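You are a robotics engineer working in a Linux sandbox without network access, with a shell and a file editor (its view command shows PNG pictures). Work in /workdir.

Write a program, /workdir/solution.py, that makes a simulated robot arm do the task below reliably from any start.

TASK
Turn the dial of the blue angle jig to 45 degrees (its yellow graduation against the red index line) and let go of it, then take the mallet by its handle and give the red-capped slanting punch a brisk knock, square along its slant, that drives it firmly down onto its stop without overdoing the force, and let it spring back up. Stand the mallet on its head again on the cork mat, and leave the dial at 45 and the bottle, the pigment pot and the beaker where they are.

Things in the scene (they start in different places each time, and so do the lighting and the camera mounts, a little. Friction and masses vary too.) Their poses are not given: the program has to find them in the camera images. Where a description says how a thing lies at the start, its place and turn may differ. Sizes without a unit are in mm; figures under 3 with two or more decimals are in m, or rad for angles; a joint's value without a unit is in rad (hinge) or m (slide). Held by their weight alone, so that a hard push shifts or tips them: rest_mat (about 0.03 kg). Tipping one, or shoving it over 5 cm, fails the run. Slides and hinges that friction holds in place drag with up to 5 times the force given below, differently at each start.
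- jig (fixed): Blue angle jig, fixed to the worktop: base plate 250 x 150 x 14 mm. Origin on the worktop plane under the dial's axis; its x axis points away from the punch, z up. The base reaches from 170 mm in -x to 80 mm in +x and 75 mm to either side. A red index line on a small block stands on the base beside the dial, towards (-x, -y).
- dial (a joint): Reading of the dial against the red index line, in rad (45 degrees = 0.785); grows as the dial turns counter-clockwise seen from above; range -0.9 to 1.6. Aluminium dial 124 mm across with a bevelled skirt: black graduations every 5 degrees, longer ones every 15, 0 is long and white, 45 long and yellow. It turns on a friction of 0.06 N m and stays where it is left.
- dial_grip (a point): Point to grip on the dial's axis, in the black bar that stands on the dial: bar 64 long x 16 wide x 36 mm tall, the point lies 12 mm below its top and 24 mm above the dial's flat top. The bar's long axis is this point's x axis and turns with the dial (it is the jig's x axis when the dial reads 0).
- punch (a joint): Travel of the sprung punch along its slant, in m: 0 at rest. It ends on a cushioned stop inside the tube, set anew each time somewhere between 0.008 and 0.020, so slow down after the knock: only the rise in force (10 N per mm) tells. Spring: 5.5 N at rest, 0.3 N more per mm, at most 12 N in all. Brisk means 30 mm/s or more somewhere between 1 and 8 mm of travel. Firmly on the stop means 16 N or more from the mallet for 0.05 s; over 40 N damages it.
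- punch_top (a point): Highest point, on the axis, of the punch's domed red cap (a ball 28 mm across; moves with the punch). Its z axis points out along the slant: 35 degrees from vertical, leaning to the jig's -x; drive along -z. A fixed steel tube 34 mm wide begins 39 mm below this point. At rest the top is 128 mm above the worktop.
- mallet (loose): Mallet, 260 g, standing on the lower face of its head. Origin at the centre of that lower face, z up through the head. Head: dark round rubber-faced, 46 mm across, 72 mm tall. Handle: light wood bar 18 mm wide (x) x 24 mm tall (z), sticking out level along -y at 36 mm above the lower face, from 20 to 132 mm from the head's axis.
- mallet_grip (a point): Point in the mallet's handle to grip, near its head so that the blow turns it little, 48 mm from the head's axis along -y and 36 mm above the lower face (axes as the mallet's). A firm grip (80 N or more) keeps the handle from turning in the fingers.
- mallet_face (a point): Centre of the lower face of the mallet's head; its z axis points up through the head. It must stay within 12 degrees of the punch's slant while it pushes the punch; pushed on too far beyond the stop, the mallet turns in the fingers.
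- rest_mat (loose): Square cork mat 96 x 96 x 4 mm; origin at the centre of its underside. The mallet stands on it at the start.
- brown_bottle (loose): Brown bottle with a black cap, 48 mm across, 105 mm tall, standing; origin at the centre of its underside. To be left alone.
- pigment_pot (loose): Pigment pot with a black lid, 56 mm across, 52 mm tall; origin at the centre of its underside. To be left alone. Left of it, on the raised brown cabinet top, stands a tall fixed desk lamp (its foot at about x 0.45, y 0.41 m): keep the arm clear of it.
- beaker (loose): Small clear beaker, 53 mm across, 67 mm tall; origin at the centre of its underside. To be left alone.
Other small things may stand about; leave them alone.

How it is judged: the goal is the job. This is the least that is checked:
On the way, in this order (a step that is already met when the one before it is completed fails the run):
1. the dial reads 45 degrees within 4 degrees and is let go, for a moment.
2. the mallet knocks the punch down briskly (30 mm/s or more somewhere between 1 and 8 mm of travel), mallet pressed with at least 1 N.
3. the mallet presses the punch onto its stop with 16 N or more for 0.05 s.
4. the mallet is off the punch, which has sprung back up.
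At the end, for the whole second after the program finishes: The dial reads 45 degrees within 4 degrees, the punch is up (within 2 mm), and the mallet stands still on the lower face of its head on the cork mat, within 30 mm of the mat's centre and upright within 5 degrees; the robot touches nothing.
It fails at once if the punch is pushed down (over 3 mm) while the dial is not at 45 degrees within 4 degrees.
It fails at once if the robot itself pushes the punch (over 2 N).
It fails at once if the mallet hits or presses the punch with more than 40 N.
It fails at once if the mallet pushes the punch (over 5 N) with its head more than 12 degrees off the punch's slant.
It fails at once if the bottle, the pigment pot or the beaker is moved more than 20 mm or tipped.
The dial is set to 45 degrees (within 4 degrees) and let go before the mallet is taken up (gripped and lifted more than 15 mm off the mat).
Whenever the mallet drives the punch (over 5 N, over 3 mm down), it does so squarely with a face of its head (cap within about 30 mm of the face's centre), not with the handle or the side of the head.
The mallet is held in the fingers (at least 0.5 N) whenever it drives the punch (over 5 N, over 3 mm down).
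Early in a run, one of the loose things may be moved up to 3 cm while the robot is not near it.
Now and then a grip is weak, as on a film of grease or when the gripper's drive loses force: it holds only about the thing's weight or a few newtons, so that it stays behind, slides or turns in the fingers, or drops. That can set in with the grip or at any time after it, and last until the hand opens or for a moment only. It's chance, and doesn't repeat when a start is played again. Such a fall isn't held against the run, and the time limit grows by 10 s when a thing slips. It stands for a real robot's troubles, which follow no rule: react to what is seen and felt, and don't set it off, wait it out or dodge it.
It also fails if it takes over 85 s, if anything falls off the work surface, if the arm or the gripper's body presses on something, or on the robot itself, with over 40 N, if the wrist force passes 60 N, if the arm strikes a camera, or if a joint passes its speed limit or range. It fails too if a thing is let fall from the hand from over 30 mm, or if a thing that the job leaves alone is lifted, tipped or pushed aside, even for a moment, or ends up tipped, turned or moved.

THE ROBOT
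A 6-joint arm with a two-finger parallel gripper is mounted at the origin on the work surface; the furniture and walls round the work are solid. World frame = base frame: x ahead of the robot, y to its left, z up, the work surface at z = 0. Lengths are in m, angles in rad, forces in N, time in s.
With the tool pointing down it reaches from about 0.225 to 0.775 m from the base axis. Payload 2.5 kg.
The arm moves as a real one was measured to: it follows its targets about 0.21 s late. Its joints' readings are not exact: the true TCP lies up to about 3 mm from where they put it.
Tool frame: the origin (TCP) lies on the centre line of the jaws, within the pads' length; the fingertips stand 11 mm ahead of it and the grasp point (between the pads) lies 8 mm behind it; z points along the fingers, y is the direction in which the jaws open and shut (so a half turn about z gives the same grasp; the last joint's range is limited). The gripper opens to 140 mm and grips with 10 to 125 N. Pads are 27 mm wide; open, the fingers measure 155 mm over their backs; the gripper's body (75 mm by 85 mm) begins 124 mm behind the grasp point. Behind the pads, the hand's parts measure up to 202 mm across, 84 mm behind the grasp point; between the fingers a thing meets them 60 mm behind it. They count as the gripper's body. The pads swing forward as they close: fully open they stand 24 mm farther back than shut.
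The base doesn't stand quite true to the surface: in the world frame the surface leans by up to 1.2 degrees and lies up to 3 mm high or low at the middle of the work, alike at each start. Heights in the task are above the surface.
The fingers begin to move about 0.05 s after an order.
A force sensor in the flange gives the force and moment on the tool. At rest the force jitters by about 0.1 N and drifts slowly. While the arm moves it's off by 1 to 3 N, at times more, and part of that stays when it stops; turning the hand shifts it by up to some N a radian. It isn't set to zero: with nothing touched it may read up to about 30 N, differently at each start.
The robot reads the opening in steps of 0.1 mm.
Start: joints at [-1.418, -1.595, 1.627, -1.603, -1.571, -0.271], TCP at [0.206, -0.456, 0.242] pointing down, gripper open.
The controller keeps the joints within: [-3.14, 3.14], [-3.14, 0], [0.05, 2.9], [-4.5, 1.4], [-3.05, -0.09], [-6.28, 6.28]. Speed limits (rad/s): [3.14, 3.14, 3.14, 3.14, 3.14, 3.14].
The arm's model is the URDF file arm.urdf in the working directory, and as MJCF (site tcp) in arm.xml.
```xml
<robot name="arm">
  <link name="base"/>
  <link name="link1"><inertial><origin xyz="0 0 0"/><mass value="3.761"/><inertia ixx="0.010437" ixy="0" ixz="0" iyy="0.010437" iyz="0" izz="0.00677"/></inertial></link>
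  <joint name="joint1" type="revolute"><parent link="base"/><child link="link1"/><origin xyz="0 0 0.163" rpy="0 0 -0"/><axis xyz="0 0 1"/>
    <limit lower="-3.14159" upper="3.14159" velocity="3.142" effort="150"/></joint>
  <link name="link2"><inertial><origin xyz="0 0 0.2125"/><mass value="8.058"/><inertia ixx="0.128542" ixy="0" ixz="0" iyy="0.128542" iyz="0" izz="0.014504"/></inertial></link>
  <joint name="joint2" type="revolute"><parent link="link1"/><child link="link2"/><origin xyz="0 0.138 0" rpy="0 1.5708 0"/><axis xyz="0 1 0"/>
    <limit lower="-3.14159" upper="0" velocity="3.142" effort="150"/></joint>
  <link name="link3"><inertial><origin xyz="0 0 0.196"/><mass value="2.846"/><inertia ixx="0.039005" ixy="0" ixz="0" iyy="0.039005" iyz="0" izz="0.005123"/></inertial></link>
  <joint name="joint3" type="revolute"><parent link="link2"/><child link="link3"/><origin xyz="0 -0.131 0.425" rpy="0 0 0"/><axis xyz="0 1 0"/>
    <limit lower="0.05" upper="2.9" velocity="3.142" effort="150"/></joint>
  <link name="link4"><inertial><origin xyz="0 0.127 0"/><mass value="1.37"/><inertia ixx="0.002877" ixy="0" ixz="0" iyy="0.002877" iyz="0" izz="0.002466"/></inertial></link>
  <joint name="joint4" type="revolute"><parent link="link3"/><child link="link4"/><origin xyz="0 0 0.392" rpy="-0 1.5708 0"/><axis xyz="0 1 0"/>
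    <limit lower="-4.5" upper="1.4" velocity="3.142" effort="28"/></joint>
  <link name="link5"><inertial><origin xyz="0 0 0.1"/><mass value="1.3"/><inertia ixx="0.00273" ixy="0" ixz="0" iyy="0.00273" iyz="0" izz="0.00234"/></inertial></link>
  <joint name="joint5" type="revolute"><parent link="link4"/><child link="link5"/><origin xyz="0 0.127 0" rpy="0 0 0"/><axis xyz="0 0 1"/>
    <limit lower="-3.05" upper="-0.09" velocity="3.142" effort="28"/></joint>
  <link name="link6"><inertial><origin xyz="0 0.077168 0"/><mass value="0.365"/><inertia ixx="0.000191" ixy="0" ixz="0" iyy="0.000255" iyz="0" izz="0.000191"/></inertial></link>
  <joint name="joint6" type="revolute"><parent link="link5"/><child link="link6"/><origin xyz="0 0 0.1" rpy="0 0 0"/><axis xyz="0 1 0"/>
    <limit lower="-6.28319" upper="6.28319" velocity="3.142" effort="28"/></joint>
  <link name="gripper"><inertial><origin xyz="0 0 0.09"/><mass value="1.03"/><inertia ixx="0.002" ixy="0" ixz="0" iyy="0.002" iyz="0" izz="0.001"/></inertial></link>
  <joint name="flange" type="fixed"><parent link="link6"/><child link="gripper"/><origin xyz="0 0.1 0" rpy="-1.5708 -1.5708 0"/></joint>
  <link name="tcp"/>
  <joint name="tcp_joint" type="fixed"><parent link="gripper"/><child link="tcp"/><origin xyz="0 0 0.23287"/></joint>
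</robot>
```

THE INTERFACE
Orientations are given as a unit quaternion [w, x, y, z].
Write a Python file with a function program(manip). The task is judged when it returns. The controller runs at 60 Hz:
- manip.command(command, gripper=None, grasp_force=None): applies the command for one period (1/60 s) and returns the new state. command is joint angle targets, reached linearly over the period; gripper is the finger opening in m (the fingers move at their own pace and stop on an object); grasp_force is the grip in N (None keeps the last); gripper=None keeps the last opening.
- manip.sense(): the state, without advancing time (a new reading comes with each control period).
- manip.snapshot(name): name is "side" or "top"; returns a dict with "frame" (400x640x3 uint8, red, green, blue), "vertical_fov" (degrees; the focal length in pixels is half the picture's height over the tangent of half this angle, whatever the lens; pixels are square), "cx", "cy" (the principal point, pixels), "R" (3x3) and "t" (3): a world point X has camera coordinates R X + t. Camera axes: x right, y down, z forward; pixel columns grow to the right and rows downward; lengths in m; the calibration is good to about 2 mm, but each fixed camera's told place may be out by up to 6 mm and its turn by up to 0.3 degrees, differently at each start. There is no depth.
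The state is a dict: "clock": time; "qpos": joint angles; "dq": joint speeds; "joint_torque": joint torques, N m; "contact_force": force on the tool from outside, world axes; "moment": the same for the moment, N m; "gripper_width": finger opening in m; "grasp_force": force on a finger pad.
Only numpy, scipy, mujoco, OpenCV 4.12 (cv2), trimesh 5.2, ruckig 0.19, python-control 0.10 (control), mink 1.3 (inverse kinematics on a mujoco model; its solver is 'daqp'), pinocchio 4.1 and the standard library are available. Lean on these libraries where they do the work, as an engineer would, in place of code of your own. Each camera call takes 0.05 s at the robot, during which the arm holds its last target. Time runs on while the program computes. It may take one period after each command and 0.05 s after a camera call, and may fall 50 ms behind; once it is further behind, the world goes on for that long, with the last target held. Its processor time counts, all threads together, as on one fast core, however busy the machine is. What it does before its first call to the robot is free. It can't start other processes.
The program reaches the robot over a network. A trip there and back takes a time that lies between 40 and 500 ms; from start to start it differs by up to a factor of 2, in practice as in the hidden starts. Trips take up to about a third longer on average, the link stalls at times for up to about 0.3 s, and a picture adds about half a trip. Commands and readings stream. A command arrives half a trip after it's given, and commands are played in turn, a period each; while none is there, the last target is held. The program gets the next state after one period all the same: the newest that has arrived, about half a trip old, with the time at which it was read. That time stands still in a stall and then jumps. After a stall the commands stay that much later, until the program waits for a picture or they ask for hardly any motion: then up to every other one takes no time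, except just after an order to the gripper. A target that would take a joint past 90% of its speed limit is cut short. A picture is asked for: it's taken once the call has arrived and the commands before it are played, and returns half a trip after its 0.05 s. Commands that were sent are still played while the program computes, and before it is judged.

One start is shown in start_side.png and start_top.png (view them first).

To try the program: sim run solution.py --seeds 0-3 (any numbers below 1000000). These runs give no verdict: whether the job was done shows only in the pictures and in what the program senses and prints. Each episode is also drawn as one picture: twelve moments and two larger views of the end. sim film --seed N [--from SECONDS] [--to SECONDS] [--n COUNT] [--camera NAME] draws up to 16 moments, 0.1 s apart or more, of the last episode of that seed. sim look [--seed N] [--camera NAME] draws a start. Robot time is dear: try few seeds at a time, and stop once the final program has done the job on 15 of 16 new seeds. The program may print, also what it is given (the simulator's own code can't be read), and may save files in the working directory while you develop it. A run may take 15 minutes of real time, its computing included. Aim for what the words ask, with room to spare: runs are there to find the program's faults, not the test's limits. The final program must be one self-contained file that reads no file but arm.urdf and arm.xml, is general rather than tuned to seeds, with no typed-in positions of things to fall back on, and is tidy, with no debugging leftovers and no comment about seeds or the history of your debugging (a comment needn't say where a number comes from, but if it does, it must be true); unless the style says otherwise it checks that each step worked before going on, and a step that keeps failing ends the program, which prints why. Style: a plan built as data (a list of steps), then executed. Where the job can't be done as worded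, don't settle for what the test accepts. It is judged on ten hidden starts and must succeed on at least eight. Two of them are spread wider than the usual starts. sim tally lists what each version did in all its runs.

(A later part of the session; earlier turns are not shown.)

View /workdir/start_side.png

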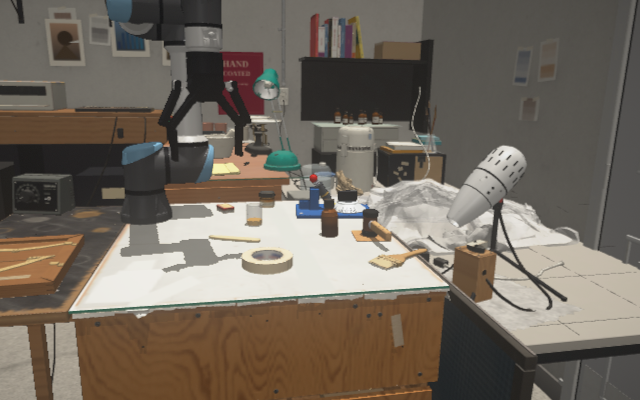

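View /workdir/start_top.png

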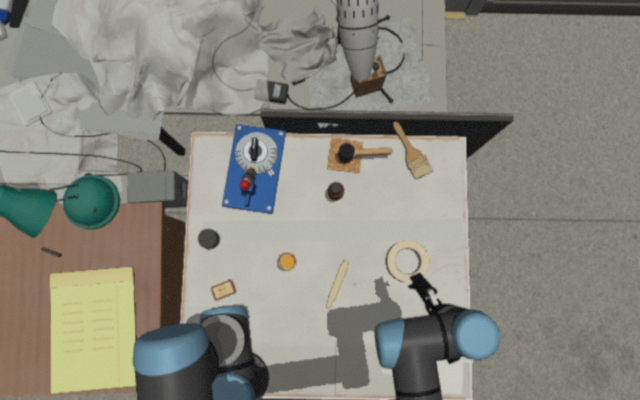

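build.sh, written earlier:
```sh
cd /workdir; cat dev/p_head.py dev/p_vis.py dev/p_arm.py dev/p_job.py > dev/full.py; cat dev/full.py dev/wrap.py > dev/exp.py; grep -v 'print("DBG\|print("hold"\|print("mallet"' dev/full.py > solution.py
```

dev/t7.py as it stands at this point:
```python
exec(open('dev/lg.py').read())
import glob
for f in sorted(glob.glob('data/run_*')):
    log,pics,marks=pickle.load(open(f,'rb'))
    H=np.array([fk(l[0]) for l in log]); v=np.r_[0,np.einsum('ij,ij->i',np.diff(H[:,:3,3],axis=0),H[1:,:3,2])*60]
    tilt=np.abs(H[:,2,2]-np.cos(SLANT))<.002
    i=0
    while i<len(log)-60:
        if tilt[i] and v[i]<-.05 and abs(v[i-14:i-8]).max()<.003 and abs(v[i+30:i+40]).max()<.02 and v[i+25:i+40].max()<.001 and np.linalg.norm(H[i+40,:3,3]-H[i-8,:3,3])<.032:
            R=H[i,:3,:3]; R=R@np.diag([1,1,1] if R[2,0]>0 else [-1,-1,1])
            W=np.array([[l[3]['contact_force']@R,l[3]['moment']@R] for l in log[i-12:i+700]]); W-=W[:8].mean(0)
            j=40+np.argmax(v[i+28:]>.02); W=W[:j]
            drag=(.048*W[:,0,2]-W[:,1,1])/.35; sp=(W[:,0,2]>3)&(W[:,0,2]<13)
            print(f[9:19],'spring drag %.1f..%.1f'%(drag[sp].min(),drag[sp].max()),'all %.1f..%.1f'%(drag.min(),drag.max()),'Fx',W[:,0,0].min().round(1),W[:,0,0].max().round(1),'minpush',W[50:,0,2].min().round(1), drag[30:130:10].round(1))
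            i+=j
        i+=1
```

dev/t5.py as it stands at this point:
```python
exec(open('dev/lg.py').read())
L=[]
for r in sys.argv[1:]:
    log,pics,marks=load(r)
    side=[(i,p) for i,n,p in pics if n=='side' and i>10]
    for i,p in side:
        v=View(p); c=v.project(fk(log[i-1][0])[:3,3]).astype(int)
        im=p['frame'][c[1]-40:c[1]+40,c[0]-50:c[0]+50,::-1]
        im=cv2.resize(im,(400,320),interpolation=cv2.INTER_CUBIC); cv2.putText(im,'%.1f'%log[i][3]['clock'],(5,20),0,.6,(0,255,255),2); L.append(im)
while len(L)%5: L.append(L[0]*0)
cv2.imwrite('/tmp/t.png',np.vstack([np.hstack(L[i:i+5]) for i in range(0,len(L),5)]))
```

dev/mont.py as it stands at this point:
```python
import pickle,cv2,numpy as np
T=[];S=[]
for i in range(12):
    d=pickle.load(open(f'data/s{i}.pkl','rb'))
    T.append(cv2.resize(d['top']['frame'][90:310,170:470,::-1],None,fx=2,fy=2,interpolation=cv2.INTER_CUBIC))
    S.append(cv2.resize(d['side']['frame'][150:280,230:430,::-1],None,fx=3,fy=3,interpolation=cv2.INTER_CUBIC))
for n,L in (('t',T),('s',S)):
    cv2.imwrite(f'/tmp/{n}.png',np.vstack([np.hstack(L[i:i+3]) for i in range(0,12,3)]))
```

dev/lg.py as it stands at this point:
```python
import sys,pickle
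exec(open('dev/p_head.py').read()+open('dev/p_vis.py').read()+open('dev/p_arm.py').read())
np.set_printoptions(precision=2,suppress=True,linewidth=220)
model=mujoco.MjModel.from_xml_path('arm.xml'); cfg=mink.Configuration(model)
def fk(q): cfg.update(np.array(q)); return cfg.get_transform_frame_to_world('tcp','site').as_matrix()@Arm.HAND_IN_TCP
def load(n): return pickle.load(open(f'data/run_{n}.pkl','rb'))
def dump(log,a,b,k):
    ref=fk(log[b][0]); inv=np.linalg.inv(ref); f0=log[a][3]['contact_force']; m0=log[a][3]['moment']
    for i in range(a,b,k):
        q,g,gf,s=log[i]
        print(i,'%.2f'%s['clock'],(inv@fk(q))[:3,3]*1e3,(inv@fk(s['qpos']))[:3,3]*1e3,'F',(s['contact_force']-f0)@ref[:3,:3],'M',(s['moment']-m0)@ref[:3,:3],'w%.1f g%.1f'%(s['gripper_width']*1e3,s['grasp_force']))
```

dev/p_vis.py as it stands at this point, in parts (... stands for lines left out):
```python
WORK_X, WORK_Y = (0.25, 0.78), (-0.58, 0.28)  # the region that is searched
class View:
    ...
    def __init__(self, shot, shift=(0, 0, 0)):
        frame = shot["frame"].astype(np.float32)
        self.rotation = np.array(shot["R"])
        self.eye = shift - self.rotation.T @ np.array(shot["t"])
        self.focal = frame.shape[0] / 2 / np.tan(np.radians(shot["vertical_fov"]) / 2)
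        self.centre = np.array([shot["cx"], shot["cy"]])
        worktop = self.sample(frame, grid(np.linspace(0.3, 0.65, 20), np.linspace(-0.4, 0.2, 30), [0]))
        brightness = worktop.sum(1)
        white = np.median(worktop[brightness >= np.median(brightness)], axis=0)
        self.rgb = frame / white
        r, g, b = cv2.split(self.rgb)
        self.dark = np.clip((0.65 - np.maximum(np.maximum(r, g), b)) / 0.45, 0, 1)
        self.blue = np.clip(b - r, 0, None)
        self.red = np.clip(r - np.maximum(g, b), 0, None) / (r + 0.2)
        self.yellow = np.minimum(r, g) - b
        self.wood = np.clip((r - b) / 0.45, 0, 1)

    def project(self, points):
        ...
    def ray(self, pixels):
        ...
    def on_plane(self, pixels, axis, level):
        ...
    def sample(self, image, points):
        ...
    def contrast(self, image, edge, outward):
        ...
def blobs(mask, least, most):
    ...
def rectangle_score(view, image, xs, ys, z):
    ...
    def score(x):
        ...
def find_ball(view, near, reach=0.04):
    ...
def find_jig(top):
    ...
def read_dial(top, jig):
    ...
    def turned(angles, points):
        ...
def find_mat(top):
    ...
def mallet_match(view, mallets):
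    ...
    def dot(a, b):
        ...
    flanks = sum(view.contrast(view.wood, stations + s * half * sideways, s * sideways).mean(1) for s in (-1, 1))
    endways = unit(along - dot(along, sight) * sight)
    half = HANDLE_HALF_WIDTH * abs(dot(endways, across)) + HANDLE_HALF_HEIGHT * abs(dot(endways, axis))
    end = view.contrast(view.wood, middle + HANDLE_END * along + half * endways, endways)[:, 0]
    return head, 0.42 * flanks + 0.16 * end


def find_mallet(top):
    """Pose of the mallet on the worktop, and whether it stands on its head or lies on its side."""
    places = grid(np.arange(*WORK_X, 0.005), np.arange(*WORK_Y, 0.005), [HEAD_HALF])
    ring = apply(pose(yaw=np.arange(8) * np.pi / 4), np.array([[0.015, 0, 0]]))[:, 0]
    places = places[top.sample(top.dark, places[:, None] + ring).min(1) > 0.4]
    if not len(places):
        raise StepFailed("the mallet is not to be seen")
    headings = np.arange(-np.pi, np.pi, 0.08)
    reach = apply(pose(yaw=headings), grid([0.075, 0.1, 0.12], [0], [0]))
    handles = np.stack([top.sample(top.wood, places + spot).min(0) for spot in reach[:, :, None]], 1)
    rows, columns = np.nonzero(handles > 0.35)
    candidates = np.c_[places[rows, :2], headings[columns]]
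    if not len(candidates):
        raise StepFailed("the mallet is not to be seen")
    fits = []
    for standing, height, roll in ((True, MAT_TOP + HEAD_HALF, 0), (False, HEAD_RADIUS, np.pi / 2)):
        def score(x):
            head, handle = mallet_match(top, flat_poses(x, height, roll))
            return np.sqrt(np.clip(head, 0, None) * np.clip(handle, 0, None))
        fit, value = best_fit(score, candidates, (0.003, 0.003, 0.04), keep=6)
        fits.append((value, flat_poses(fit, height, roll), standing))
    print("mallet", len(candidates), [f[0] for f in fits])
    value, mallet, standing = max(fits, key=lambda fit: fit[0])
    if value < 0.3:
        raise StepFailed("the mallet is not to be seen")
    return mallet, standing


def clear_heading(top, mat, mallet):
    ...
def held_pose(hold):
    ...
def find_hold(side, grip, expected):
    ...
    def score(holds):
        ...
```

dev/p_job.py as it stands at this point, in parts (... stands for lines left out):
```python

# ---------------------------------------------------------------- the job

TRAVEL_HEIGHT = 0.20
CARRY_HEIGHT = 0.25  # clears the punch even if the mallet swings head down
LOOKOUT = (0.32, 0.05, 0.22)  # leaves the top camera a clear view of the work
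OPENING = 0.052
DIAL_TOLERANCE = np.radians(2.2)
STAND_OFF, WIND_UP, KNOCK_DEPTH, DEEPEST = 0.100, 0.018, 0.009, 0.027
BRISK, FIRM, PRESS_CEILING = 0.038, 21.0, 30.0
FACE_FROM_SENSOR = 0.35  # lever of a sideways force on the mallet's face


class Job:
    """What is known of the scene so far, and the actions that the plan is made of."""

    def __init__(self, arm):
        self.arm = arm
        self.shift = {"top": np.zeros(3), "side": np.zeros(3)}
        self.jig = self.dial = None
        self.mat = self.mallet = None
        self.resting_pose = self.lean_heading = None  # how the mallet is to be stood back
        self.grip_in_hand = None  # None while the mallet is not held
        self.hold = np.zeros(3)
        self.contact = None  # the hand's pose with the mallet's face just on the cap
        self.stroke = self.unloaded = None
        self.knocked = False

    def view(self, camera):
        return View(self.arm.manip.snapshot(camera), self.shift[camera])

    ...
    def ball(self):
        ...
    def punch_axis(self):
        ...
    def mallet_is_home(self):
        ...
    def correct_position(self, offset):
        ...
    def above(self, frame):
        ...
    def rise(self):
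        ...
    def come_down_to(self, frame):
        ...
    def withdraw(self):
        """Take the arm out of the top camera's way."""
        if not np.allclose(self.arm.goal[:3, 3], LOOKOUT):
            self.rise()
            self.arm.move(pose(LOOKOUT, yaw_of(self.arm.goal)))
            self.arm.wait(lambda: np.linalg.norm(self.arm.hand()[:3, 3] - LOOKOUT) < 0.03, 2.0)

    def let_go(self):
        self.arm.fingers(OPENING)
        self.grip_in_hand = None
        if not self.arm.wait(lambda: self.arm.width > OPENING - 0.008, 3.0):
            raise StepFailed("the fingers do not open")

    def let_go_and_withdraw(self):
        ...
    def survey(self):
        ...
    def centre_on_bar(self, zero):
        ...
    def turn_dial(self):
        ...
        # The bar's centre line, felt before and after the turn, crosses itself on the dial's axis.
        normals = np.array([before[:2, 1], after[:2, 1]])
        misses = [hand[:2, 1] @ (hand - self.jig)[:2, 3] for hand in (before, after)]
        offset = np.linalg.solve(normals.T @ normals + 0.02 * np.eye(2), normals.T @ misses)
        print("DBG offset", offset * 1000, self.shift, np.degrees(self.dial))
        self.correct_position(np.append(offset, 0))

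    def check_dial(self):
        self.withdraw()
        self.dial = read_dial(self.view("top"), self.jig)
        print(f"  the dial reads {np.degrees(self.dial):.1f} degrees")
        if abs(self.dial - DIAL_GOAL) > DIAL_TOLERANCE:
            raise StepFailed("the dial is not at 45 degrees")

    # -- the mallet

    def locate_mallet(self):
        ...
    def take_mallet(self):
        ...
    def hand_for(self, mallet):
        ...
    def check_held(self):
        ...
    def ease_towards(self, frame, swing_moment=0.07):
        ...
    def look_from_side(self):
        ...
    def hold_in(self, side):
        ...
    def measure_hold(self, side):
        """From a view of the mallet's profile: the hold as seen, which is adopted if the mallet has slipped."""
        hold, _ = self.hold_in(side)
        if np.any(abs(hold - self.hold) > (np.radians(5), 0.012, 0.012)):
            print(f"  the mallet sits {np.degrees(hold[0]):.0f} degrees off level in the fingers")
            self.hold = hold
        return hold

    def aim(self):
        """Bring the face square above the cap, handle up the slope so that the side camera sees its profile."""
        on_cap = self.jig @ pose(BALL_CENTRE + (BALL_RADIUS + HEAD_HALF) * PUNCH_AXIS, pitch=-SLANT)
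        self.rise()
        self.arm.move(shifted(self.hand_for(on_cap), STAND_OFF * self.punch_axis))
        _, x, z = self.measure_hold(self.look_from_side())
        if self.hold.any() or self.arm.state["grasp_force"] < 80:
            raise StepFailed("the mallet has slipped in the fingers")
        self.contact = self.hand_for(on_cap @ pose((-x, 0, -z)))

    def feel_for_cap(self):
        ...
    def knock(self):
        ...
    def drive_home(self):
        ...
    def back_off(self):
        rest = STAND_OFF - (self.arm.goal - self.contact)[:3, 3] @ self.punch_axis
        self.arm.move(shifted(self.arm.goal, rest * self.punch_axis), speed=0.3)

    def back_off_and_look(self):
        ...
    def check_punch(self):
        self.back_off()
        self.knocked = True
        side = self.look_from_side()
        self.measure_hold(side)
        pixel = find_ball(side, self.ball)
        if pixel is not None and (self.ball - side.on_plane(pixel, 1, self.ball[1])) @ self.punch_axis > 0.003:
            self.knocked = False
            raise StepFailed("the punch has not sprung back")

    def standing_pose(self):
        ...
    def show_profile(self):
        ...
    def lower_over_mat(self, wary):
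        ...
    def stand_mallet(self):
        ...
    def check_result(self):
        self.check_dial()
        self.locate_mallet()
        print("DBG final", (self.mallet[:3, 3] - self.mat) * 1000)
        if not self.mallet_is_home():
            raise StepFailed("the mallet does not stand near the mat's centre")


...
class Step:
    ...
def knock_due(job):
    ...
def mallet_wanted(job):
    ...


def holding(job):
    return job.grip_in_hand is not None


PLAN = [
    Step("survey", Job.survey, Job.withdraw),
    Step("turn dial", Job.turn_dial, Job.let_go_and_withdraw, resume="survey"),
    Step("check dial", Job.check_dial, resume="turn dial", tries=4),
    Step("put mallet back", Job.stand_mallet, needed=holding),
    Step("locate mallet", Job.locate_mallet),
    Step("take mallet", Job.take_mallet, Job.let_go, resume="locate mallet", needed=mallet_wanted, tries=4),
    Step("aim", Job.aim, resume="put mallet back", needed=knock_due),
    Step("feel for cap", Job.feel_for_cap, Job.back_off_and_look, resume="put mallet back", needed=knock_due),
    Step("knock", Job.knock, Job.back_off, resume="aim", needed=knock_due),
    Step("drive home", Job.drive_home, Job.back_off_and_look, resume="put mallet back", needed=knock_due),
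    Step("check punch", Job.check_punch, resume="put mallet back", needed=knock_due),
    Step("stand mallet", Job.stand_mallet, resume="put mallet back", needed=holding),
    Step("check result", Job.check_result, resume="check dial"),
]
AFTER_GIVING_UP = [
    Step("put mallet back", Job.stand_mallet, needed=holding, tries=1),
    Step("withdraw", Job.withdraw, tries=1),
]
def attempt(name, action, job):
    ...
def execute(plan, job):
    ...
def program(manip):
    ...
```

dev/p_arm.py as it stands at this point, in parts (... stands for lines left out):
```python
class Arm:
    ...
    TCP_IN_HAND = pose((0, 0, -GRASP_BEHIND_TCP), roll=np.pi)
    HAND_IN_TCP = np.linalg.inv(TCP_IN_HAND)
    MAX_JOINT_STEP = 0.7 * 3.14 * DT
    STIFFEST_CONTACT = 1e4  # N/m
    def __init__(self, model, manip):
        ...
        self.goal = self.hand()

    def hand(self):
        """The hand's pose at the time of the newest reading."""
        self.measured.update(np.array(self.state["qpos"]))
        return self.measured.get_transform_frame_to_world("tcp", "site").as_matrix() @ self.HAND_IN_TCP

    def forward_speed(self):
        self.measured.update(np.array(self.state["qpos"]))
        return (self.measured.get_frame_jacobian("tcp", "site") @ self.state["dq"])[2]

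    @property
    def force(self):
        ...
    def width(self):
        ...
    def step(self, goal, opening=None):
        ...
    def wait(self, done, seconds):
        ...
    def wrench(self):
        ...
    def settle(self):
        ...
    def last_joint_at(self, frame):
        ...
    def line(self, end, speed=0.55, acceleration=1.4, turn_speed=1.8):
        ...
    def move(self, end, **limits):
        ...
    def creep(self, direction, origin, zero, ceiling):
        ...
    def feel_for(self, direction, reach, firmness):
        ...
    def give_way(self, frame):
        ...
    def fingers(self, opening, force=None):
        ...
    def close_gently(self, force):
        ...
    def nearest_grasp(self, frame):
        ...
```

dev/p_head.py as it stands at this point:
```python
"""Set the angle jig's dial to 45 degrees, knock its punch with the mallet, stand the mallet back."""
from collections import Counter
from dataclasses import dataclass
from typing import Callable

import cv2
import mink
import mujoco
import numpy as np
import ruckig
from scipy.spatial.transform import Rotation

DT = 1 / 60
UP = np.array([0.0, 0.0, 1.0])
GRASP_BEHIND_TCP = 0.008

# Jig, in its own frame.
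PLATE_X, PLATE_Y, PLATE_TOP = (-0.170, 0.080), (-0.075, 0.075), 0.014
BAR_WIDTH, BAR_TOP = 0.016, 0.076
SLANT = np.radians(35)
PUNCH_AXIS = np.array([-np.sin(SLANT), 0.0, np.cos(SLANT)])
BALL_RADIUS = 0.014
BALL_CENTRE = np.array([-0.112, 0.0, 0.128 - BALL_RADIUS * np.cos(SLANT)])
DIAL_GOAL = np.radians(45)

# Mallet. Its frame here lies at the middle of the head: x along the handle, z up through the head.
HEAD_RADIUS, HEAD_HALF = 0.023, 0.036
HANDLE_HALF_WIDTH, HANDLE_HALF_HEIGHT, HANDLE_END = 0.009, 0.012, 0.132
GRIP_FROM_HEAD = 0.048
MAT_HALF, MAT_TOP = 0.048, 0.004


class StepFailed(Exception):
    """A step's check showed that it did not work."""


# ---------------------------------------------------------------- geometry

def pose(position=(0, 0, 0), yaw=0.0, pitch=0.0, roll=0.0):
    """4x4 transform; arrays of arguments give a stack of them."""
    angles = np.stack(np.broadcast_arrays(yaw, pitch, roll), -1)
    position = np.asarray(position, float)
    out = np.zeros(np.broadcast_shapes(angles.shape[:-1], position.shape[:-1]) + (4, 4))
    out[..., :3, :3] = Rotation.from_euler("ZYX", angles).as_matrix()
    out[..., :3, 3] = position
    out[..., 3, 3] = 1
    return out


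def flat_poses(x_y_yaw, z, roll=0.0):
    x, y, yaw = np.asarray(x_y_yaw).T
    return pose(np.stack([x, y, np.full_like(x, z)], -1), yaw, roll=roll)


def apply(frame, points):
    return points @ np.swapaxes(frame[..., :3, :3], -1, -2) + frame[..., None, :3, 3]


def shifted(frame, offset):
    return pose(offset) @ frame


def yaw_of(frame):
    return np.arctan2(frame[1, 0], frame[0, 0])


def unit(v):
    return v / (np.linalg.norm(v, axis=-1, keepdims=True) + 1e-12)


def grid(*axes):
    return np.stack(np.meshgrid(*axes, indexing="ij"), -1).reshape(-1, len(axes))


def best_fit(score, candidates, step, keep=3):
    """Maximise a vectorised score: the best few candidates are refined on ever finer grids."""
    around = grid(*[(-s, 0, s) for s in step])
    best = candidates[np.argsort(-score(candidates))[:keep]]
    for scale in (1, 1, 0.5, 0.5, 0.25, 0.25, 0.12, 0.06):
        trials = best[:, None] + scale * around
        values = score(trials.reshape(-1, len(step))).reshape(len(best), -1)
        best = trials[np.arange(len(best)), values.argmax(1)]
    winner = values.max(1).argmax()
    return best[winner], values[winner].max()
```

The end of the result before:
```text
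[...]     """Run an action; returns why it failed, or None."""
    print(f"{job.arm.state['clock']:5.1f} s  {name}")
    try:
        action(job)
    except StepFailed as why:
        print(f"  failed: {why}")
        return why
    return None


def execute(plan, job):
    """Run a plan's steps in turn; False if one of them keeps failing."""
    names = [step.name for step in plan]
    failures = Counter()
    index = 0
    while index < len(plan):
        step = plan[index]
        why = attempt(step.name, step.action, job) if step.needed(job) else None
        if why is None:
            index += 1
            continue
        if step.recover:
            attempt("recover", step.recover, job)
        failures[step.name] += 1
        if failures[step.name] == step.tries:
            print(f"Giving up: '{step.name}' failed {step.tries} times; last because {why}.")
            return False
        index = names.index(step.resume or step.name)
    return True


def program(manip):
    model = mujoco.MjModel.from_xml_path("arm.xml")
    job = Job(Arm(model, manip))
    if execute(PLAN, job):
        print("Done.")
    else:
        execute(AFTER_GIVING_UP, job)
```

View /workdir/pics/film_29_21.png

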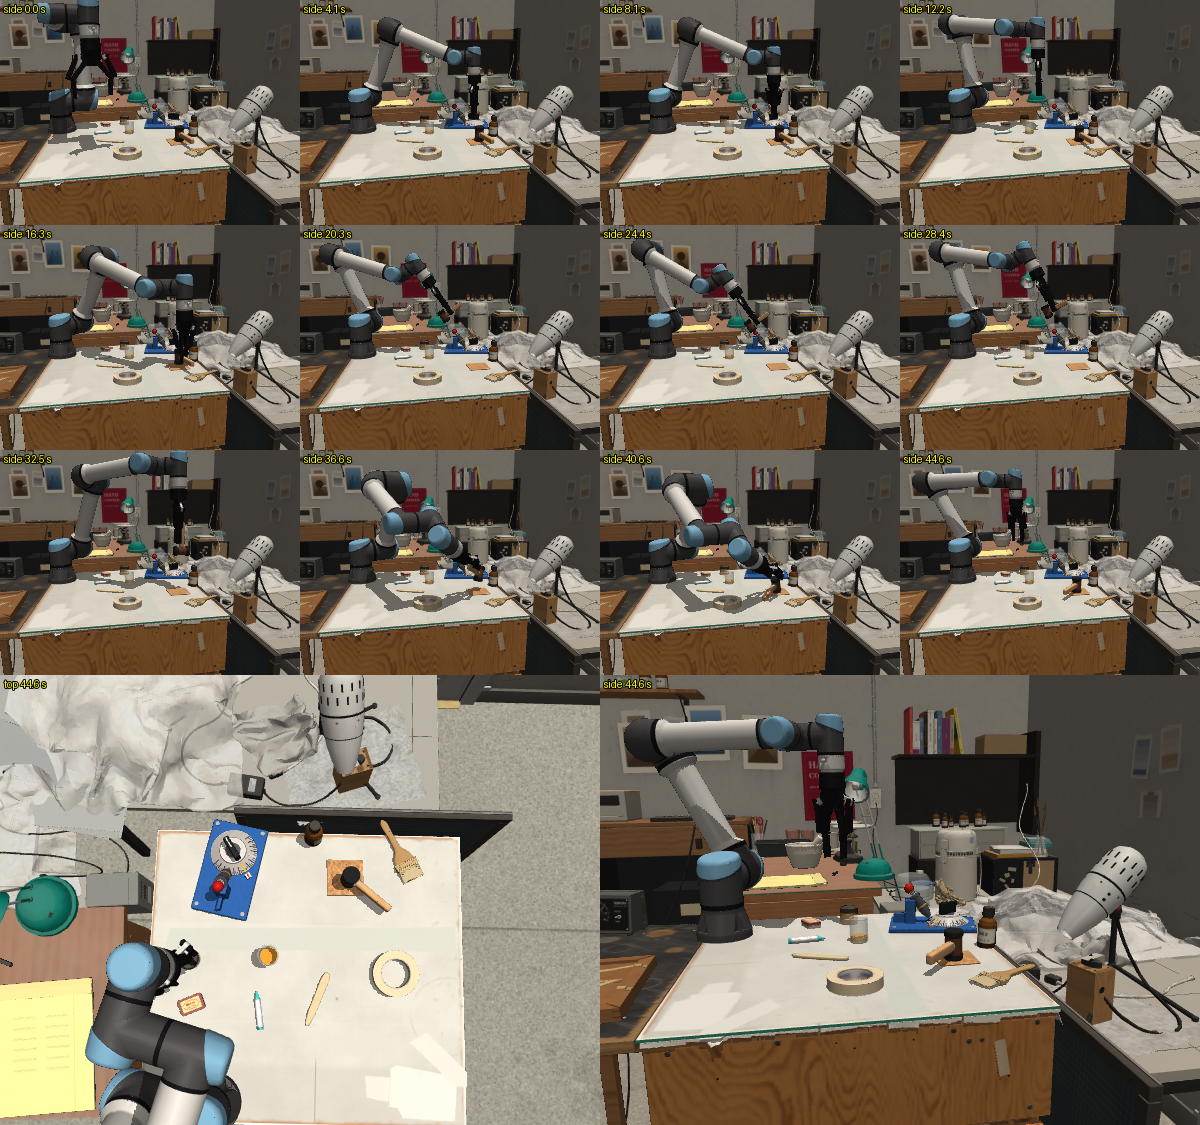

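```bash
cd /workdir; cat > dev/t8.py <<'E'
exec(open('dev/lg.py').read())
import glob,io,contextlib
def quiet(f,*a):
    with contextlib.redirect_stdout(io.StringIO()): return f(*a)
L=[]
for f in sorted(glob.glob('data/run_*')):
    log,pics,marks=pickle.load(open(f,'rb')); T=[p for i,n,p in pics if n=='top']
    if len(T)<3 or '7384' in f: continue
    a,b,c=View(T[0]),View(T[2]),View(T[-1])
    print(f[9:19],(quiet(find_mallet,b)[0]-quiet(find_mallet,a)[0])[:2,3]*1e3,(find_mat(b)-find_mat(a))[:2]*1e3,'mat end',(find_mat(c)-find_mat(b))[:2]*1e3, find_jig(a)[:2,3])
    d=np.dstack([v.rgb.mean(2) for v in (c,b,a)])[100:310,180:470]
    L.append(np.clip(d*200,0,255).astype(np.uint8))
while len(L)%5: L.append(L[0]*0)
cv2.imwrite('/tmp/t.png',np.vstack([np.hstack(L[i:i+5]) for i in range(0,len(L),5)]))
print('shadow test'); rng=np.random.default_rng(0)
for i in range(12):
    d=pickle.load(open(f'data/s{i}.pkl','rb'))['top']; v=View(d); j=find_jig(v); r=read_dial(v,j); m=quiet(find_mallet,v)[0]; mat=find_mat(v); out=[]
    for k in range(3):
        mask=np.ones((400,640),np.float32)
        for c in (m[:3,3]+m[:3,0]*.05,j[:3,3]): cv2.circle(mask,tuple((v.project(c)+rng.uniform(-35,35,2)).astype(int).tolist()),42,.45,-1)
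        w=View(dict(d,frame=d['frame']*cv2.GaussianBlur(mask,(0,0),1)[...,None]))
        try: jj=find_jig(w); o='%.1f/%.1f'%(np.degrees(yaw_of(jj)-yaw_of(j)),np.degrees(read_dial(w,jj)-r))
        except StepFailed as e: o=str(e)[4:12]
        try: o+=' mat%.0f'%(np.linalg.norm(find_mat(w)-mat)*1e3)
        except StepFailed as e: o+=' matX'
        try: mm,s=quiet(find_mallet,w); o+=' mal%.0f%s'%(np.linalg.norm((mm-m)[:2,3])*1e3,'' if s else 'L')
        except StepFailed as e: o+=' malX'
        out.append(o)
    print(i,out)
E
OMP_NUM_THREADS=1 python dev/t8.py
```

View /tmp/t.png

```text
7866261239 [0. 0.] [0.12 0.  ] mat end [-0.76  0.12] [ 0.65 -0.06]
7870440766 [-0.22  0.04] [0. 0.] mat end [-0.12  0.02] [ 0.53 -0.15]
7870689596 [ 0.25 -0.18] [0.   0.12] mat end [ 0.   -0.12] [ 0.62 -0.  ]
7871317796 [ 0.18 -0.18] [ 0.1  -0.36] mat end [-1.62  1.48] [ 0.65 -0.06]
8070355725 [0.32 0.25] [0.   0.12] mat end [0.24 0.  ] [ 0.64 -0.04]
8072460306 [-0.  0.] [-0.12 -0.38] mat end [0.24 0.  ] [ 0.58 -0.07]
8074652960 [-0.43  0.  ] [-0.24  0.  ] mat end [-1.5   0.76] [ 0.64 -0.02]
8135738505 [0.18 0.  ] [ 0.24 -0.12] mat end [ 0.12 -0.14] [ 0.63 -0.05]
8141921697 [-0.14  0.  ] [-0.12  0.  ] mat end [-0.24  0.12] [ 0.63 -0.01]
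8145679901 [0. 0.] [0. 0.] mat end [ 0.88 -0.5 ] [ 0.62 -0.06]
8437604135 [0.04 0.75] [-0.14 -0.02] mat end [-0.36  0.26] [ 0.55 -0.04]
8518420218 [0. 0.] [0. 0.] mat end [0. 0.] [ 0.64 -0.03]
8696748255 [0.  0.5] [0. 0.] mat end [-0.74  1.36] [ 0.55 -0.02]
8965226874 [ 0.   -0.32] [-0.14 -0.26] mat end [ 0.76 -0.24] [ 0.55 -0.04]
9058651976 [0. 0.] [ 0.   -0.26] mat end [-0.62 -0.12] [ 0.64 -0.03]
9236666415 [0. 0.] [ 0.   -0.26] mat end [-2.74 -3.24] [ 0.64 -0.03]
9352805043 [-0.75  0.75] [0.02 0.  ] mat end [-1.14  1.38] [ 0.64 -0.03]
9368790504 [-0.14 -0.54] [0. 0.] mat end [-0.64  0.88] [0.54 0.03]
shadow test
0 ['0.1/0.6 mat0 malX', '0.1/-0.0 mat0 mal0', '-0.2/-0.3 mat0 mal2']
1 ['-0.4/-0.8 mat1 mal3', '0.0/0.2 mat0 mal2', '0.1/-0.2 mat0 mal2']
2 ['0.0/-0.5 mat0 mal1', '0.0/-0.2 mat0 mal1', '-0.0/0.3 mat0 mal1']
3 ['0.0/-0.8 mat0 malX', '0.1/-0.5 mat0 malX', '-0.3/1.1 mat0 mal1']
4 ['0.1/-2.1 mat0 mal0', '0.1/0.3 mat0 mal0', '-0.0/0.1 mat0 mal0']
5 ['-0.1/1.0 mat0 mal1', '0.2/0.8 mat0 mal216', '0.2/-0.8 mat0 mal1']
6 ['-0.1/-0.4 mat0 malX', '-0.3/-0.8 mat0 malX', '0.0/-0.0 mat0 malX']
7 ['0.2/-1.3 mat0 malX', '0.2/-1.3 mat0 mal0', '0.2/-1.2 mat0 mal3']
8 ['0.3/-1.4 mat0 mal2', '0.3/-1.0 mat0 mal1', '0.5/-0.5 mat0 mal0']
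9 ['-0.2/0.1 mat0 mal2', '0.1/-0.5 mat0 mal3', '-0.1/-0.7 mat0 mal3']
10 ['-0.1/-0.7 mat0 malX', '-0.2/-0.4 mat0 mal0', '-0.1/0.0 mat0 mal0']
11 ['0.1/0.6 mat0 mal2', '-0.1/-0.5 mat0 malX', '-0.2/-0.0 matX malX']
```

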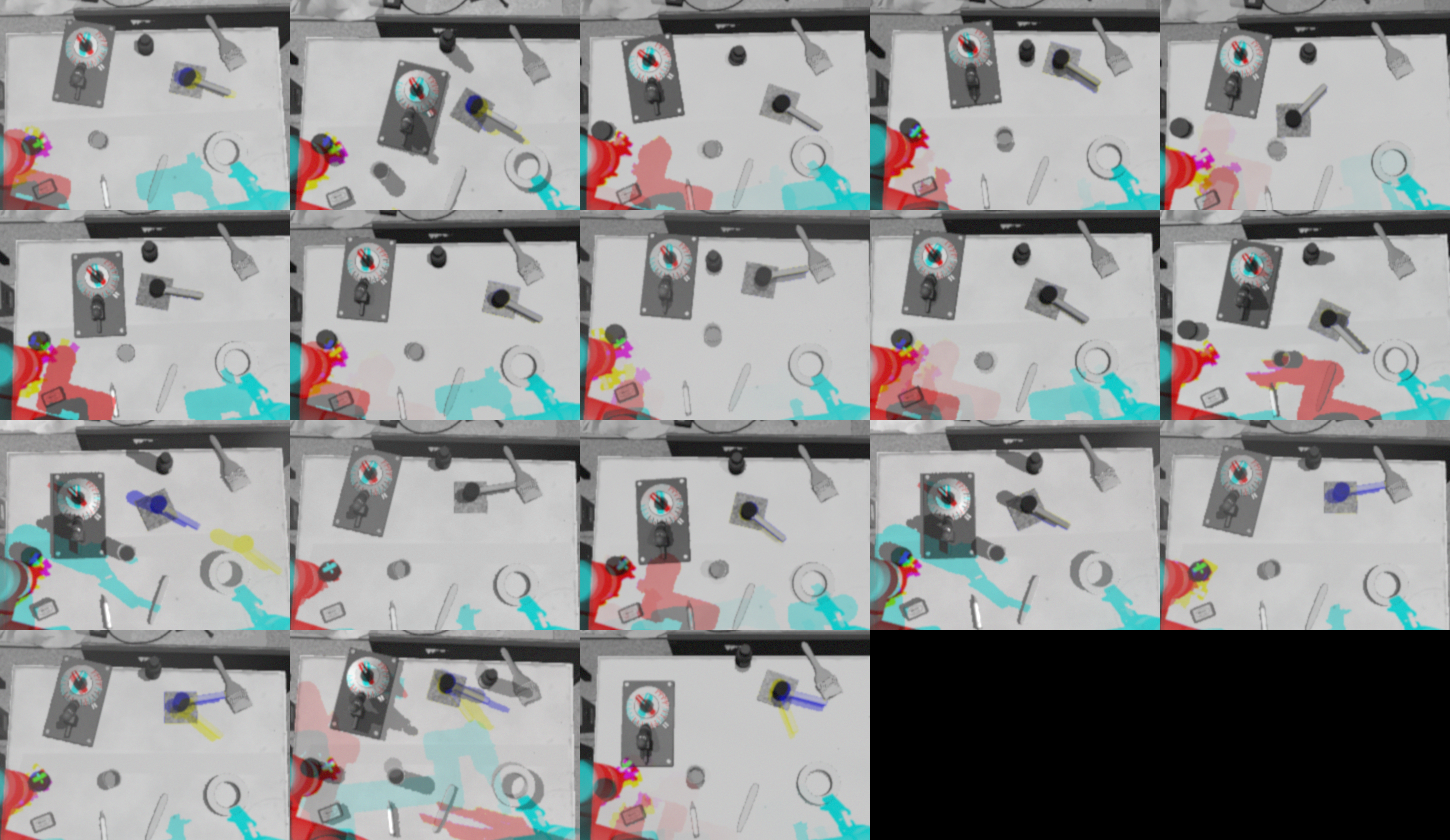

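```bash
cd /workdir; python - <<'E'
s=open('dev/p_vis.py').read()
s=s.replace("np.clip((r - b) / 0.45, 0, 1)","np.clip((r - b) / (0.33 * r + 0.12), 0, 1)  # nearly the same in shadow")
s=s.replace('''def find_mallet(top):''','''def find_mallet(top, mat):''').replace('''            return np.sqrt(np.clip(head, 0, None) * np.clip(handle, 0, None))
''','''            on_mat = np.linalg.norm(x[:, :2] - mat[:2], axis=1) < 1.5 * MAT_HALF
            return np.sqrt(np.clip(head, 0, None) * np.clip(handle, 0, None)) * np.where(on_mat, 1.2, 1)
''').replace('''    if not len(places):
        raise StepFailed("the mallet is not to be seen")''','''    if not len(places):
        raise StepFailed("nothing as dark as the mallet's head is to be seen")''').replace('''    if not len(candidates):
        raise StepFailed("the mallet is not to be seen")''','''    if not len(candidates):
        raise StepFailed("the mallet's handle is not to be seen")''').replace("if value < 0.3:","if value < 0.35:")
open('dev/p_vis.py','w').write(s)
s=open('dev/p_job.py').read()
s=s.replace("find_mallet(top)","find_mallet(top, self.mat)")
s=s.replace("LOOKOUT = (0.32, 0.05, 0.22)  # leaves the top camera a clear view of the work","LOOKOUTS = ((0.32, 0.05, 0.22), (0.20, -0.42, 0.24))  # hand positions that leave the top camera a clear view")
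s=s.replace("        self.knocked = False\n\n    def view","        self.knocked = False\n        self.lookouts = deque(LOOKOUTS)\n\n    def view")
s=s.replace('''        return View(self.arm.manip.snapshot(camera), self.shift[camera])''','''        return View(self.arm.snapshot(camera), self.shift[camera])''')
a=s.index("        if not np.allclose(self.arm.goal[:3, 3], LOOKOUT)"); b=s.index("    def let_go(")
s=s[:a]+'''        lookout = self.lookouts[0]
        if not np.allclose(self.arm.goal[:3, 3], lookout):
            self.rise()
            self.arm.move(pose(lookout, yaw_of(self.arm.goal)))
            self.arm.wait(lambda: np.linalg.norm(self.arm.hand()[:3, 3] - lookout) < 0.03, 2.0)

    def change_lookout(self):
        """The arm or its shadow may be what hides a thing."""
        if np.allclose(self.arm.goal[:3, 3], self.lookouts[0]):
            self.lookouts.rotate()
        self.withdraw()

'''+s[b:]
s=s.replace('''    def check_dial(self):
        self.withdraw()
        self.dial = read_dial(self.view("top"), self.jig)
        print(f"  the dial reads {np.degrees(self.dial):.1f} degrees")
''','''    def look_at_dial(self):
        self.withdraw()
        self.dial = read_dial(self.view("top"), self.jig)
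        print(f"  the dial reads {np.degrees(self.dial):.1f} degrees")

    def check_dial(self):
''')
s=s.replace("        self.check_dial()\n        self.locate_mallet()\n","        self.look_at_dial()\n        self.check_dial()\n        self.locate_mallet()\n")
s=s.replace('Step("survey", Job.survey, Job.withdraw)','Step("survey", Job.survey, Job.change_lookout)')
s=s.replace('''    Step("check dial",''','''    Step("read dial", Job.look_at_dial, Job.change_lookout),
    Step("check dial",''').replace('Job.check_result, resume="check dial"','Job.check_result, resume="read dial"').replace('Job.locate_mallet),','Job.locate_mallet, Job.change_lookout),')
s=s.replace('''STAND_OFF, WIND_UP, KNOCK_DEPTH, DEEPEST = 0.100, 0.018, 0.009, 0.027
BRISK, FIRM, PRESS_CEILING = 0.038, 21.0, 30.0
''','''WIND_UP, KNOCK_DEPTH, DEEPEST = 0.018, 0.009, 0.027  # along the slant, from first contact
BRISK = 0.038  # m/s
FIRM, PRESS_CEILING = 21.0, 30.0  # N
WRIST_BEHIND_GRASP, LEAST_WRIST_RADIUS = 0.325, 0.175
''')
s=s.replace("        self.rise()\n        self.arm.move(shifted(self.hand_for(on_cap), STAND_OFF * self.punch_axis))","        self.rise()\n        self.arm.move(self.stand_off(self.hand_for(on_cap)))")
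s=s.replace('''    def aim(self):''','''    def stand_off(self, contact):
        """Well back along the slant, but not so far that the wrist comes over the arm's base."""
        wrist = contact[:3, 3] + WRIST_BEHIND_GRASP * self.punch_axis
        room = (np.linalg.norm(wrist[:2]) - LEAST_WRIST_RADIUS) / np.sin(SLANT)
        return shifted(contact, np.clip(room, 0.035, 0.100) * self.punch_axis)

    def aim(self):''')
s=s.replace('''        rest = STAND_OFF - (self.arm.goal - self.contact)[:3, 3] @ self.punch_axis
        self.arm.move(shifted(self.arm.goal, rest * self.punch_axis), speed=0.3)''','''        self.arm.move(self.stand_off(self.contact), speed=0.3)''')
s=s.replace('''        if pixel is not None and (self.ball''','''        if pixel is None or (self.ball''').replace("the punch has not sprung back","the punch is not seen to have sprung back")
open('dev/p_job.py','w').write(s)
s=open('dev/p_arm.py').read()
s=s.replace('''    def forward_speed''','''    def snapshot(self, camera):
        shot = self.manip.snapshot(camera)
        self.state = self.manip.sense()
        return shot

    def forward_speed''')
open('dev/p_arm.py','w').write(s)
E
sed -i 's/import Counter/import Counter, deque/' dev/p_head.py; sh dev/build.sh
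cat > dev/t9.py <<'E'
exec(open('dev/full.py').read())
import pickle,glob,io,contextlib
np.set_printoptions(precision=2,suppress=True,linewidth=200)
def quiet(f,*a):
    with contextlib.redirect_stdout(io.StringIO()) as o: r=f(*a)
    quiet.o=o.getvalue(); return r
rng=np.random.default_rng(0)
for i in range(12):
    d=pickle.load(open(f'data/s{i}.pkl','rb'))['top']; v=View(d); j=find_jig(v); mat=find_mat(v); m=quiet(find_mallet,v,mat)[0]; out=[m[:2,3]*1e3,quiet.o.replace('np.float64','')[7:-1]]
    for k in range(5):
        mask=np.ones((400,640),np.float32)
        for c in (m[:3,3]+m[:3,0]*.05,j[:3,3]): cv2.circle(mask,tuple((v.project(c)+rng.uniform(-35,35,2)).astype(int).tolist()),42,.45,-1)
        w=View(dict(d,frame=d['frame']*cv2.GaussianBlur(mask,(0,0),1)[...,None]))
        try: o='mat%.0f'%(np.linalg.norm(find_mat(w)-mat)*1e3)
        except StepFailed as e: o='matX'
        try: mm,s=quiet(find_mallet,w,mat); o+=' mal%.0f%s'%(np.linalg.norm((mm-m)[:2,3])*1e3,'' if s else 'L')
        except StepFailed as e: o+=' malX'
        out.append(o)
    print(i,*out)
model=mujoco.MjModel.from_xml_path('arm.xml'); cfg=mink.Configuration(model)
def fk(q): cfg.update(np.array(q)); return cfg.get_transform_frame_to_world('tcp','site').as_matrix()@Arm.HAND_IN_TCP
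for f in sorted(glob.glob('data/run_*'))[1:]:
    log,pics,marks=pickle.load(open(f,'rb')); top,side=View(pics[0][2]),View(pics[1][2]); ball=apply(find_jig(top),BALL_CENTRE)[0]
    sh=ball-side.on_plane(find_ball(side,ball),1,ball[1]); out=[]
    for i,n,p in pics[2:]:
        if n!='side': continue
        g=fk(log[i-1][3]['qpos']); res=[quiet(find_hold,View(p,sh*(.5,1,1)),g@pose(yaw=y),np.zeros(3))+(float(quiet.o.split()[-2]),) for y in (0,np.pi)]
        h,l,_=max(res,key=lambda r:r[2]); out.append('%.0f,%.0f,%.0f(%.2f)'%(np.degrees(h[0]),h[1]*1e3,h[2]*1e3,l))
    print(f[9:19],*out)
# reach
class Fake:
    def __init__(s): s.q=np.array([-1.418,-1.595,1.627,-1.603,-1.571,-.271]); s.Q=[]
    def sense(s): return dict(qpos=s.q,dq=np.zeros(6),clock=0,gripper_width=.014,grasp_force=125)
    def command(s,q,**k): s.q=np.array(q); s.Q.append(s.q); return s.sense()
for x,y,yaw in [(.47,0,0),(.48,-.1,.4),(.49,.06,-.4),(.5,-.2,-.4),(.72,.08,.45),(.72,-.2,-.45)]:
  for mx,my,mh in [(.42,-.2,-.5),(.65,-.42,2.6),(.66,-.35,-.6)]:
    f=Fake(); job=Job(Arm(model,f)); a=job.arm; job.jig=pose((x,y,0),yaw)
    try:
        job.come_down_to(a.nearest_grasp(job.jig@pose((0,0,.07),-.5))); a.move(a.goal@pose(yaw=1.3)); job.withdraw(); job.change_lookout(); job.change_lookout()
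        grip=pose((mx,my,.04),mh)@pose((.048,0,0)); hand=a.nearest_grasp(grip); job.come_down_to(hand); job.grip_in_hand=np.linalg.inv(hand)@grip
        job.rise(); c=job.hand_for(job.jig@pose(BALL_CENTRE+.05*PUNCH_AXIS,pitch=-SLANT)); a.move(job.stand_off(c)); a.move(c); a.move(job.stand_off(c)); job.rise(); a.move(job.above(hand)); r='ok'
    except StepFailed as e: r=str(e)
    Q=np.array(f.Q); print(x,y,yaw,mx,my,mh,r,len(Q)//60,Q.min(0),Q.max(0))
E
OMP_NUM_THREADS=1 python dev/t9.py
```

```text
0 [ 448.32 -200.75] 8477 [(0.7349934339523315), (0.2809974253177643)] mat0 mal1 mat0 mal0 mat0 mal2 mat0 mal1 mat0 mal1
1 [ 487.07 -377.82] 8757 [(0.6436773777008057), (0.27373188734054565)] mat0 mal2 mat0 mal2 mat0 mal3 mat0 mal2 mat0 mal2
2 [ 456.89 -273.18] 9515 [(0.7472895383834839), (0.3035731613636017)] mat0 mal0 mat0 mal2 mat0 mal2 mat0 mal2 mat0 mal1
3 [ 542.43 -242.07] 8639 [(0.7537773370742797), (0.2966138422489166)] mat0 mal0 mat0 mal0 mat0 mal0 mat0 mal2 mat0 mal0
4 [ 451.43 -182.25] 9233 [(0.781028938293457), (0.308460533618927)] mat0 mal0 mat0 mal0 mat0 mal0 mat0 mal0 mat0 mal0
5 [ 519.75 -396.5 ] 8601 [(0.6649821281433105), (0.39902594089508053)] mat0 mal0 mat0 mal0 mat0 mal1 mat0 mal3 mat0 mal1
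6 [ 576.61 -323.32] 9366 [(0.5433837532997131), (0.24148274958133698)] mat0 mal1 mat0 mal1 mat0 mal1 mat0 mal1 mat0 mal1
7 [ 517.54 -322.96] 8994 [(0.7718418359756469), (0.38297921419143677)] mat0 mal1 mat0 mal2 mat0 mal1 mat0 mal0 mat0 mal1
8 [ 478.   -376.68] 8546 [(0.6935221195220947), (0.39416306018829345)] mat0 mal0 mat0 mal1 mat0 mal2 mat0 mal0 mat0 mal0
9 [ 611.25 -318.86] 10142 [(0.6270931005477905), (0.36188292503356934)] mat0 mal4 mat0 mal1 mat0 mal2 mat0 mal2 mat0 mal1
10 [ 546.5  -349.93] 6176 [(0.5960450649261474), (0.28597721457481384)] mat0 mal0 mat0 mal0 mat0 mal0 mat0 mal0 mat0 mal2
11 [ 488.14 -313.54] 8388 [(0.7610136508941651), (0.2827720642089844)] mat0 mal2 mat0 mal1 mat0 mal1 mat0 mal1 mat0 mal2
7866261239 -1,1,0(0.99) -1,2,1(0.99) -1,2,0(0.99) 0,-5,-0(0.98) -1,-6,-1(0.98)
7870440766 -0,-4,2(0.98) -2,-4,2(0.98) -2,-4,1(0.98) -2,-4,-1(0.96) -4,-5,-1(0.96)
7870689596 -0,5,0(0.99) -1,3,-1(0.98) -1,3,-1(0.97) -2,-13,-1(0.93)
7871317796 -1,2,-5(0.98) -1,1,-5(0.98) -1,1,-5(0.98) 1,4,-8(0.99)
8070355725 0,1,2(0.97) -1,2,2(0.99) -0,0,-1(0.95)
8072460306 -0,2,-3(0.95) -1,2,-3(0.95) -5,25,1(0.84)
8074652960 -1,1,3(0.95) -1,1,3(0.97) -1,-5,-1(0.97)
8135738505 -1,5,-2(0.99) -1,4,-2(1.00) -1,-5,-0(0.98)
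8141921697 -1,2,2(0.98) -0,1,2(0.98) 3,2,1(0.98)
8145679901 0,4,-0(0.97) 11,5,-0(0.46) 13,-4,-2(0.54) -0,4,-1(0.96) -0,3,-0(0.96) 1,-6,-1(0.98)
8437604135 -46,-35,-8(0.15) 44,10,12(0.46) 43,4,10(0.40) -37,20,-5(0.19) 43,3,10(0.39) -38,20,-5(0.19)
8518420218 -1,5,0(0.97) -0,5,1(0.99)
8696748255 -0,1,-0(0.98) 2,1,0(0.97) 2,-5,-4(0.98) 1,0,-0(0.99) 1,1,1(0.98) 1,-2,-3(0.99)
8965226874 -1,1,-0(0.99) -1,-2,-1(0.99) -0,1,-0(0.98) -1,1,-1(0.95) -1,-3,-1(0.98)
9058651976 -2,7,-2(0.97) -1,6,-2(0.99) -86,-9,26(0.04) -87,-9,22(0.06)
9236666415 -1,8,1(0.99) -0,6,1(0.94) -90,-4,23(0.05) -89,-4,-20(0.31) -92,-10,16(0.14)
9352805043 -46,2,-8(0.13) -47,-5,-8(0.15) -1,1,0(0.99) -1,2,0(0.99) 0,-2,-1(0.94)
9368790504 -44,2,-3(0.20) -45,0,-4(0.14) -1,-3,5(0.96) -2,-2,5(0.95) -2,-2,3(0.96)
0.47 0 0 0.42 -0.2 -0.5 ok 13 [-1.42 -2.69  1.6  -2.16 -1.57 -2.22] [-0.27 -1.41  2.53 -1.5  -1.08  0.21]
0.47 0 0 0.65 -0.42 2.6 ok 16 [-1.42 -2.69  0.88 -2.09 -1.57 -2.22] [-0.27 -0.95  2.53 -1.44 -1.04  2.42]
0.47 0 0 0.66 -0.35 -0.6 ok 15 [-1.42 -2.69  0.43 -2.1  -1.57 -2.22] [-0.27 -0.75  2.53 -1.25 -1.08  0.21]
0.48 -0.1 0.4 0.42 -0.2 -0.5 ok 15 [-1.45 -2.16  1.6  -2.16 -1.57 -2.62] [-0.27 -1.41  2.29 -1.28 -0.96 -0.21]
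0.48 -0.1 0.4 0.65 -0.42 2.6 ok 15 [-1.45 -2.16  0.88 -2.08 -1.57 -2.62] [-0.27 -0.95  2.29 -1.28 -0.96  1.49]
0.48 -0.1 0.4 0.66 -0.35 -0.6 ok 16 [-1.45 -2.16  0.43 -2.08 -1.57 -2.62] [-0.27 -0.75  2.29 -1.25 -0.96 -0.06]
0.49 0.06 -0.4 0.42 -0.2 -0.5 ok 14 [-1.42 -2.25  1.6  -2.46 -1.95 -1.82] [ 0.3  -1.41  2.43 -1.5  -1.54  0.75]
0.49 0.06 -0.4 0.65 -0.42 2.6 ok 18 [-1.42 -2.36  0.88 -2.46 -1.95 -1.82] [ 0.3  -0.95  2.43 -1.44 -1.17  3.75]
0.49 0.06 -0.4 0.66 -0.35 -0.6 ok 16 [-1.42 -2.22  0.43 -2.46 -1.95 -1.82] [ 0.3  -0.75  2.43 -1.25 -1.55  0.75]
0.5 -0.2 -0.4 0.42 -0.2 -0.5 ok 13 [-1.42 -2.48  1.6  -2.39 -1.57 -1.82] [-0.27 -1.39  2.48 -1.5  -1.19  0.27]
0.5 -0.2 -0.4 0.65 -0.42 2.6 ok 16 [-1.42 -2.48  0.88 -2.39 -1.57 -1.82] [-0.27 -0.95  2.48 -1.44 -1.08  2.7 ]
0.5 -0.2 -0.4 0.66 -0.35 -0.6 ok 15 [-1.42 -2.48  0.43 -2.39 -1.57 -1.82] [-0.27 -0.75  2.48 -1.25 -1.19  0.27]
0.72 0.08 0.45 0.42 -0.2 -0.5 ok 15 [-1.42 -2.13  1.03 -2.48 -1.57 -2.67] [-0.08 -0.97  2.06 -1.5  -1.09  0.01]
0.72 0.08 0.45 0.65 -0.42 2.6 ok 17 [-1.42 -2.13  0.88 -2.48 -1.57 -2.67] [-0.08 -0.95  2.06 -1.4  -1.05  2.4 ]
0.72 0.08 0.45 0.66 -0.35 -0.6 ok 16 [-1.42 -2.13  0.43 -2.48 -1.57 -2.67] [-0.08 -0.75  2.06 -1.25 -1.09  0.01]
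0.72 -0.2 -0.45 0.42 -0.2 -0.5 ok 14 [-1.42 -2.13  0.93 -2.7  -1.57 -1.77] [-0.27 -0.92  2.06 -1.5  -1.53  0.5 ]
0.72 -0.2 -0.45 0.65 -0.42 2.6 ok 18 [-1.42 -2.13  0.88 -2.7  -1.57 -1.77] [-0.27 -0.92  2.06 -1.44 -1.17  3.14]
0.72 -0.2 -0.45 0.66 -0.35 -0.6 ok 15 [-1.42 -2.13  0.43 -2.7  -1.57 -1.77] [-0.27 -0.75  2.06 -1.25 -1.54  0.5 ]
```

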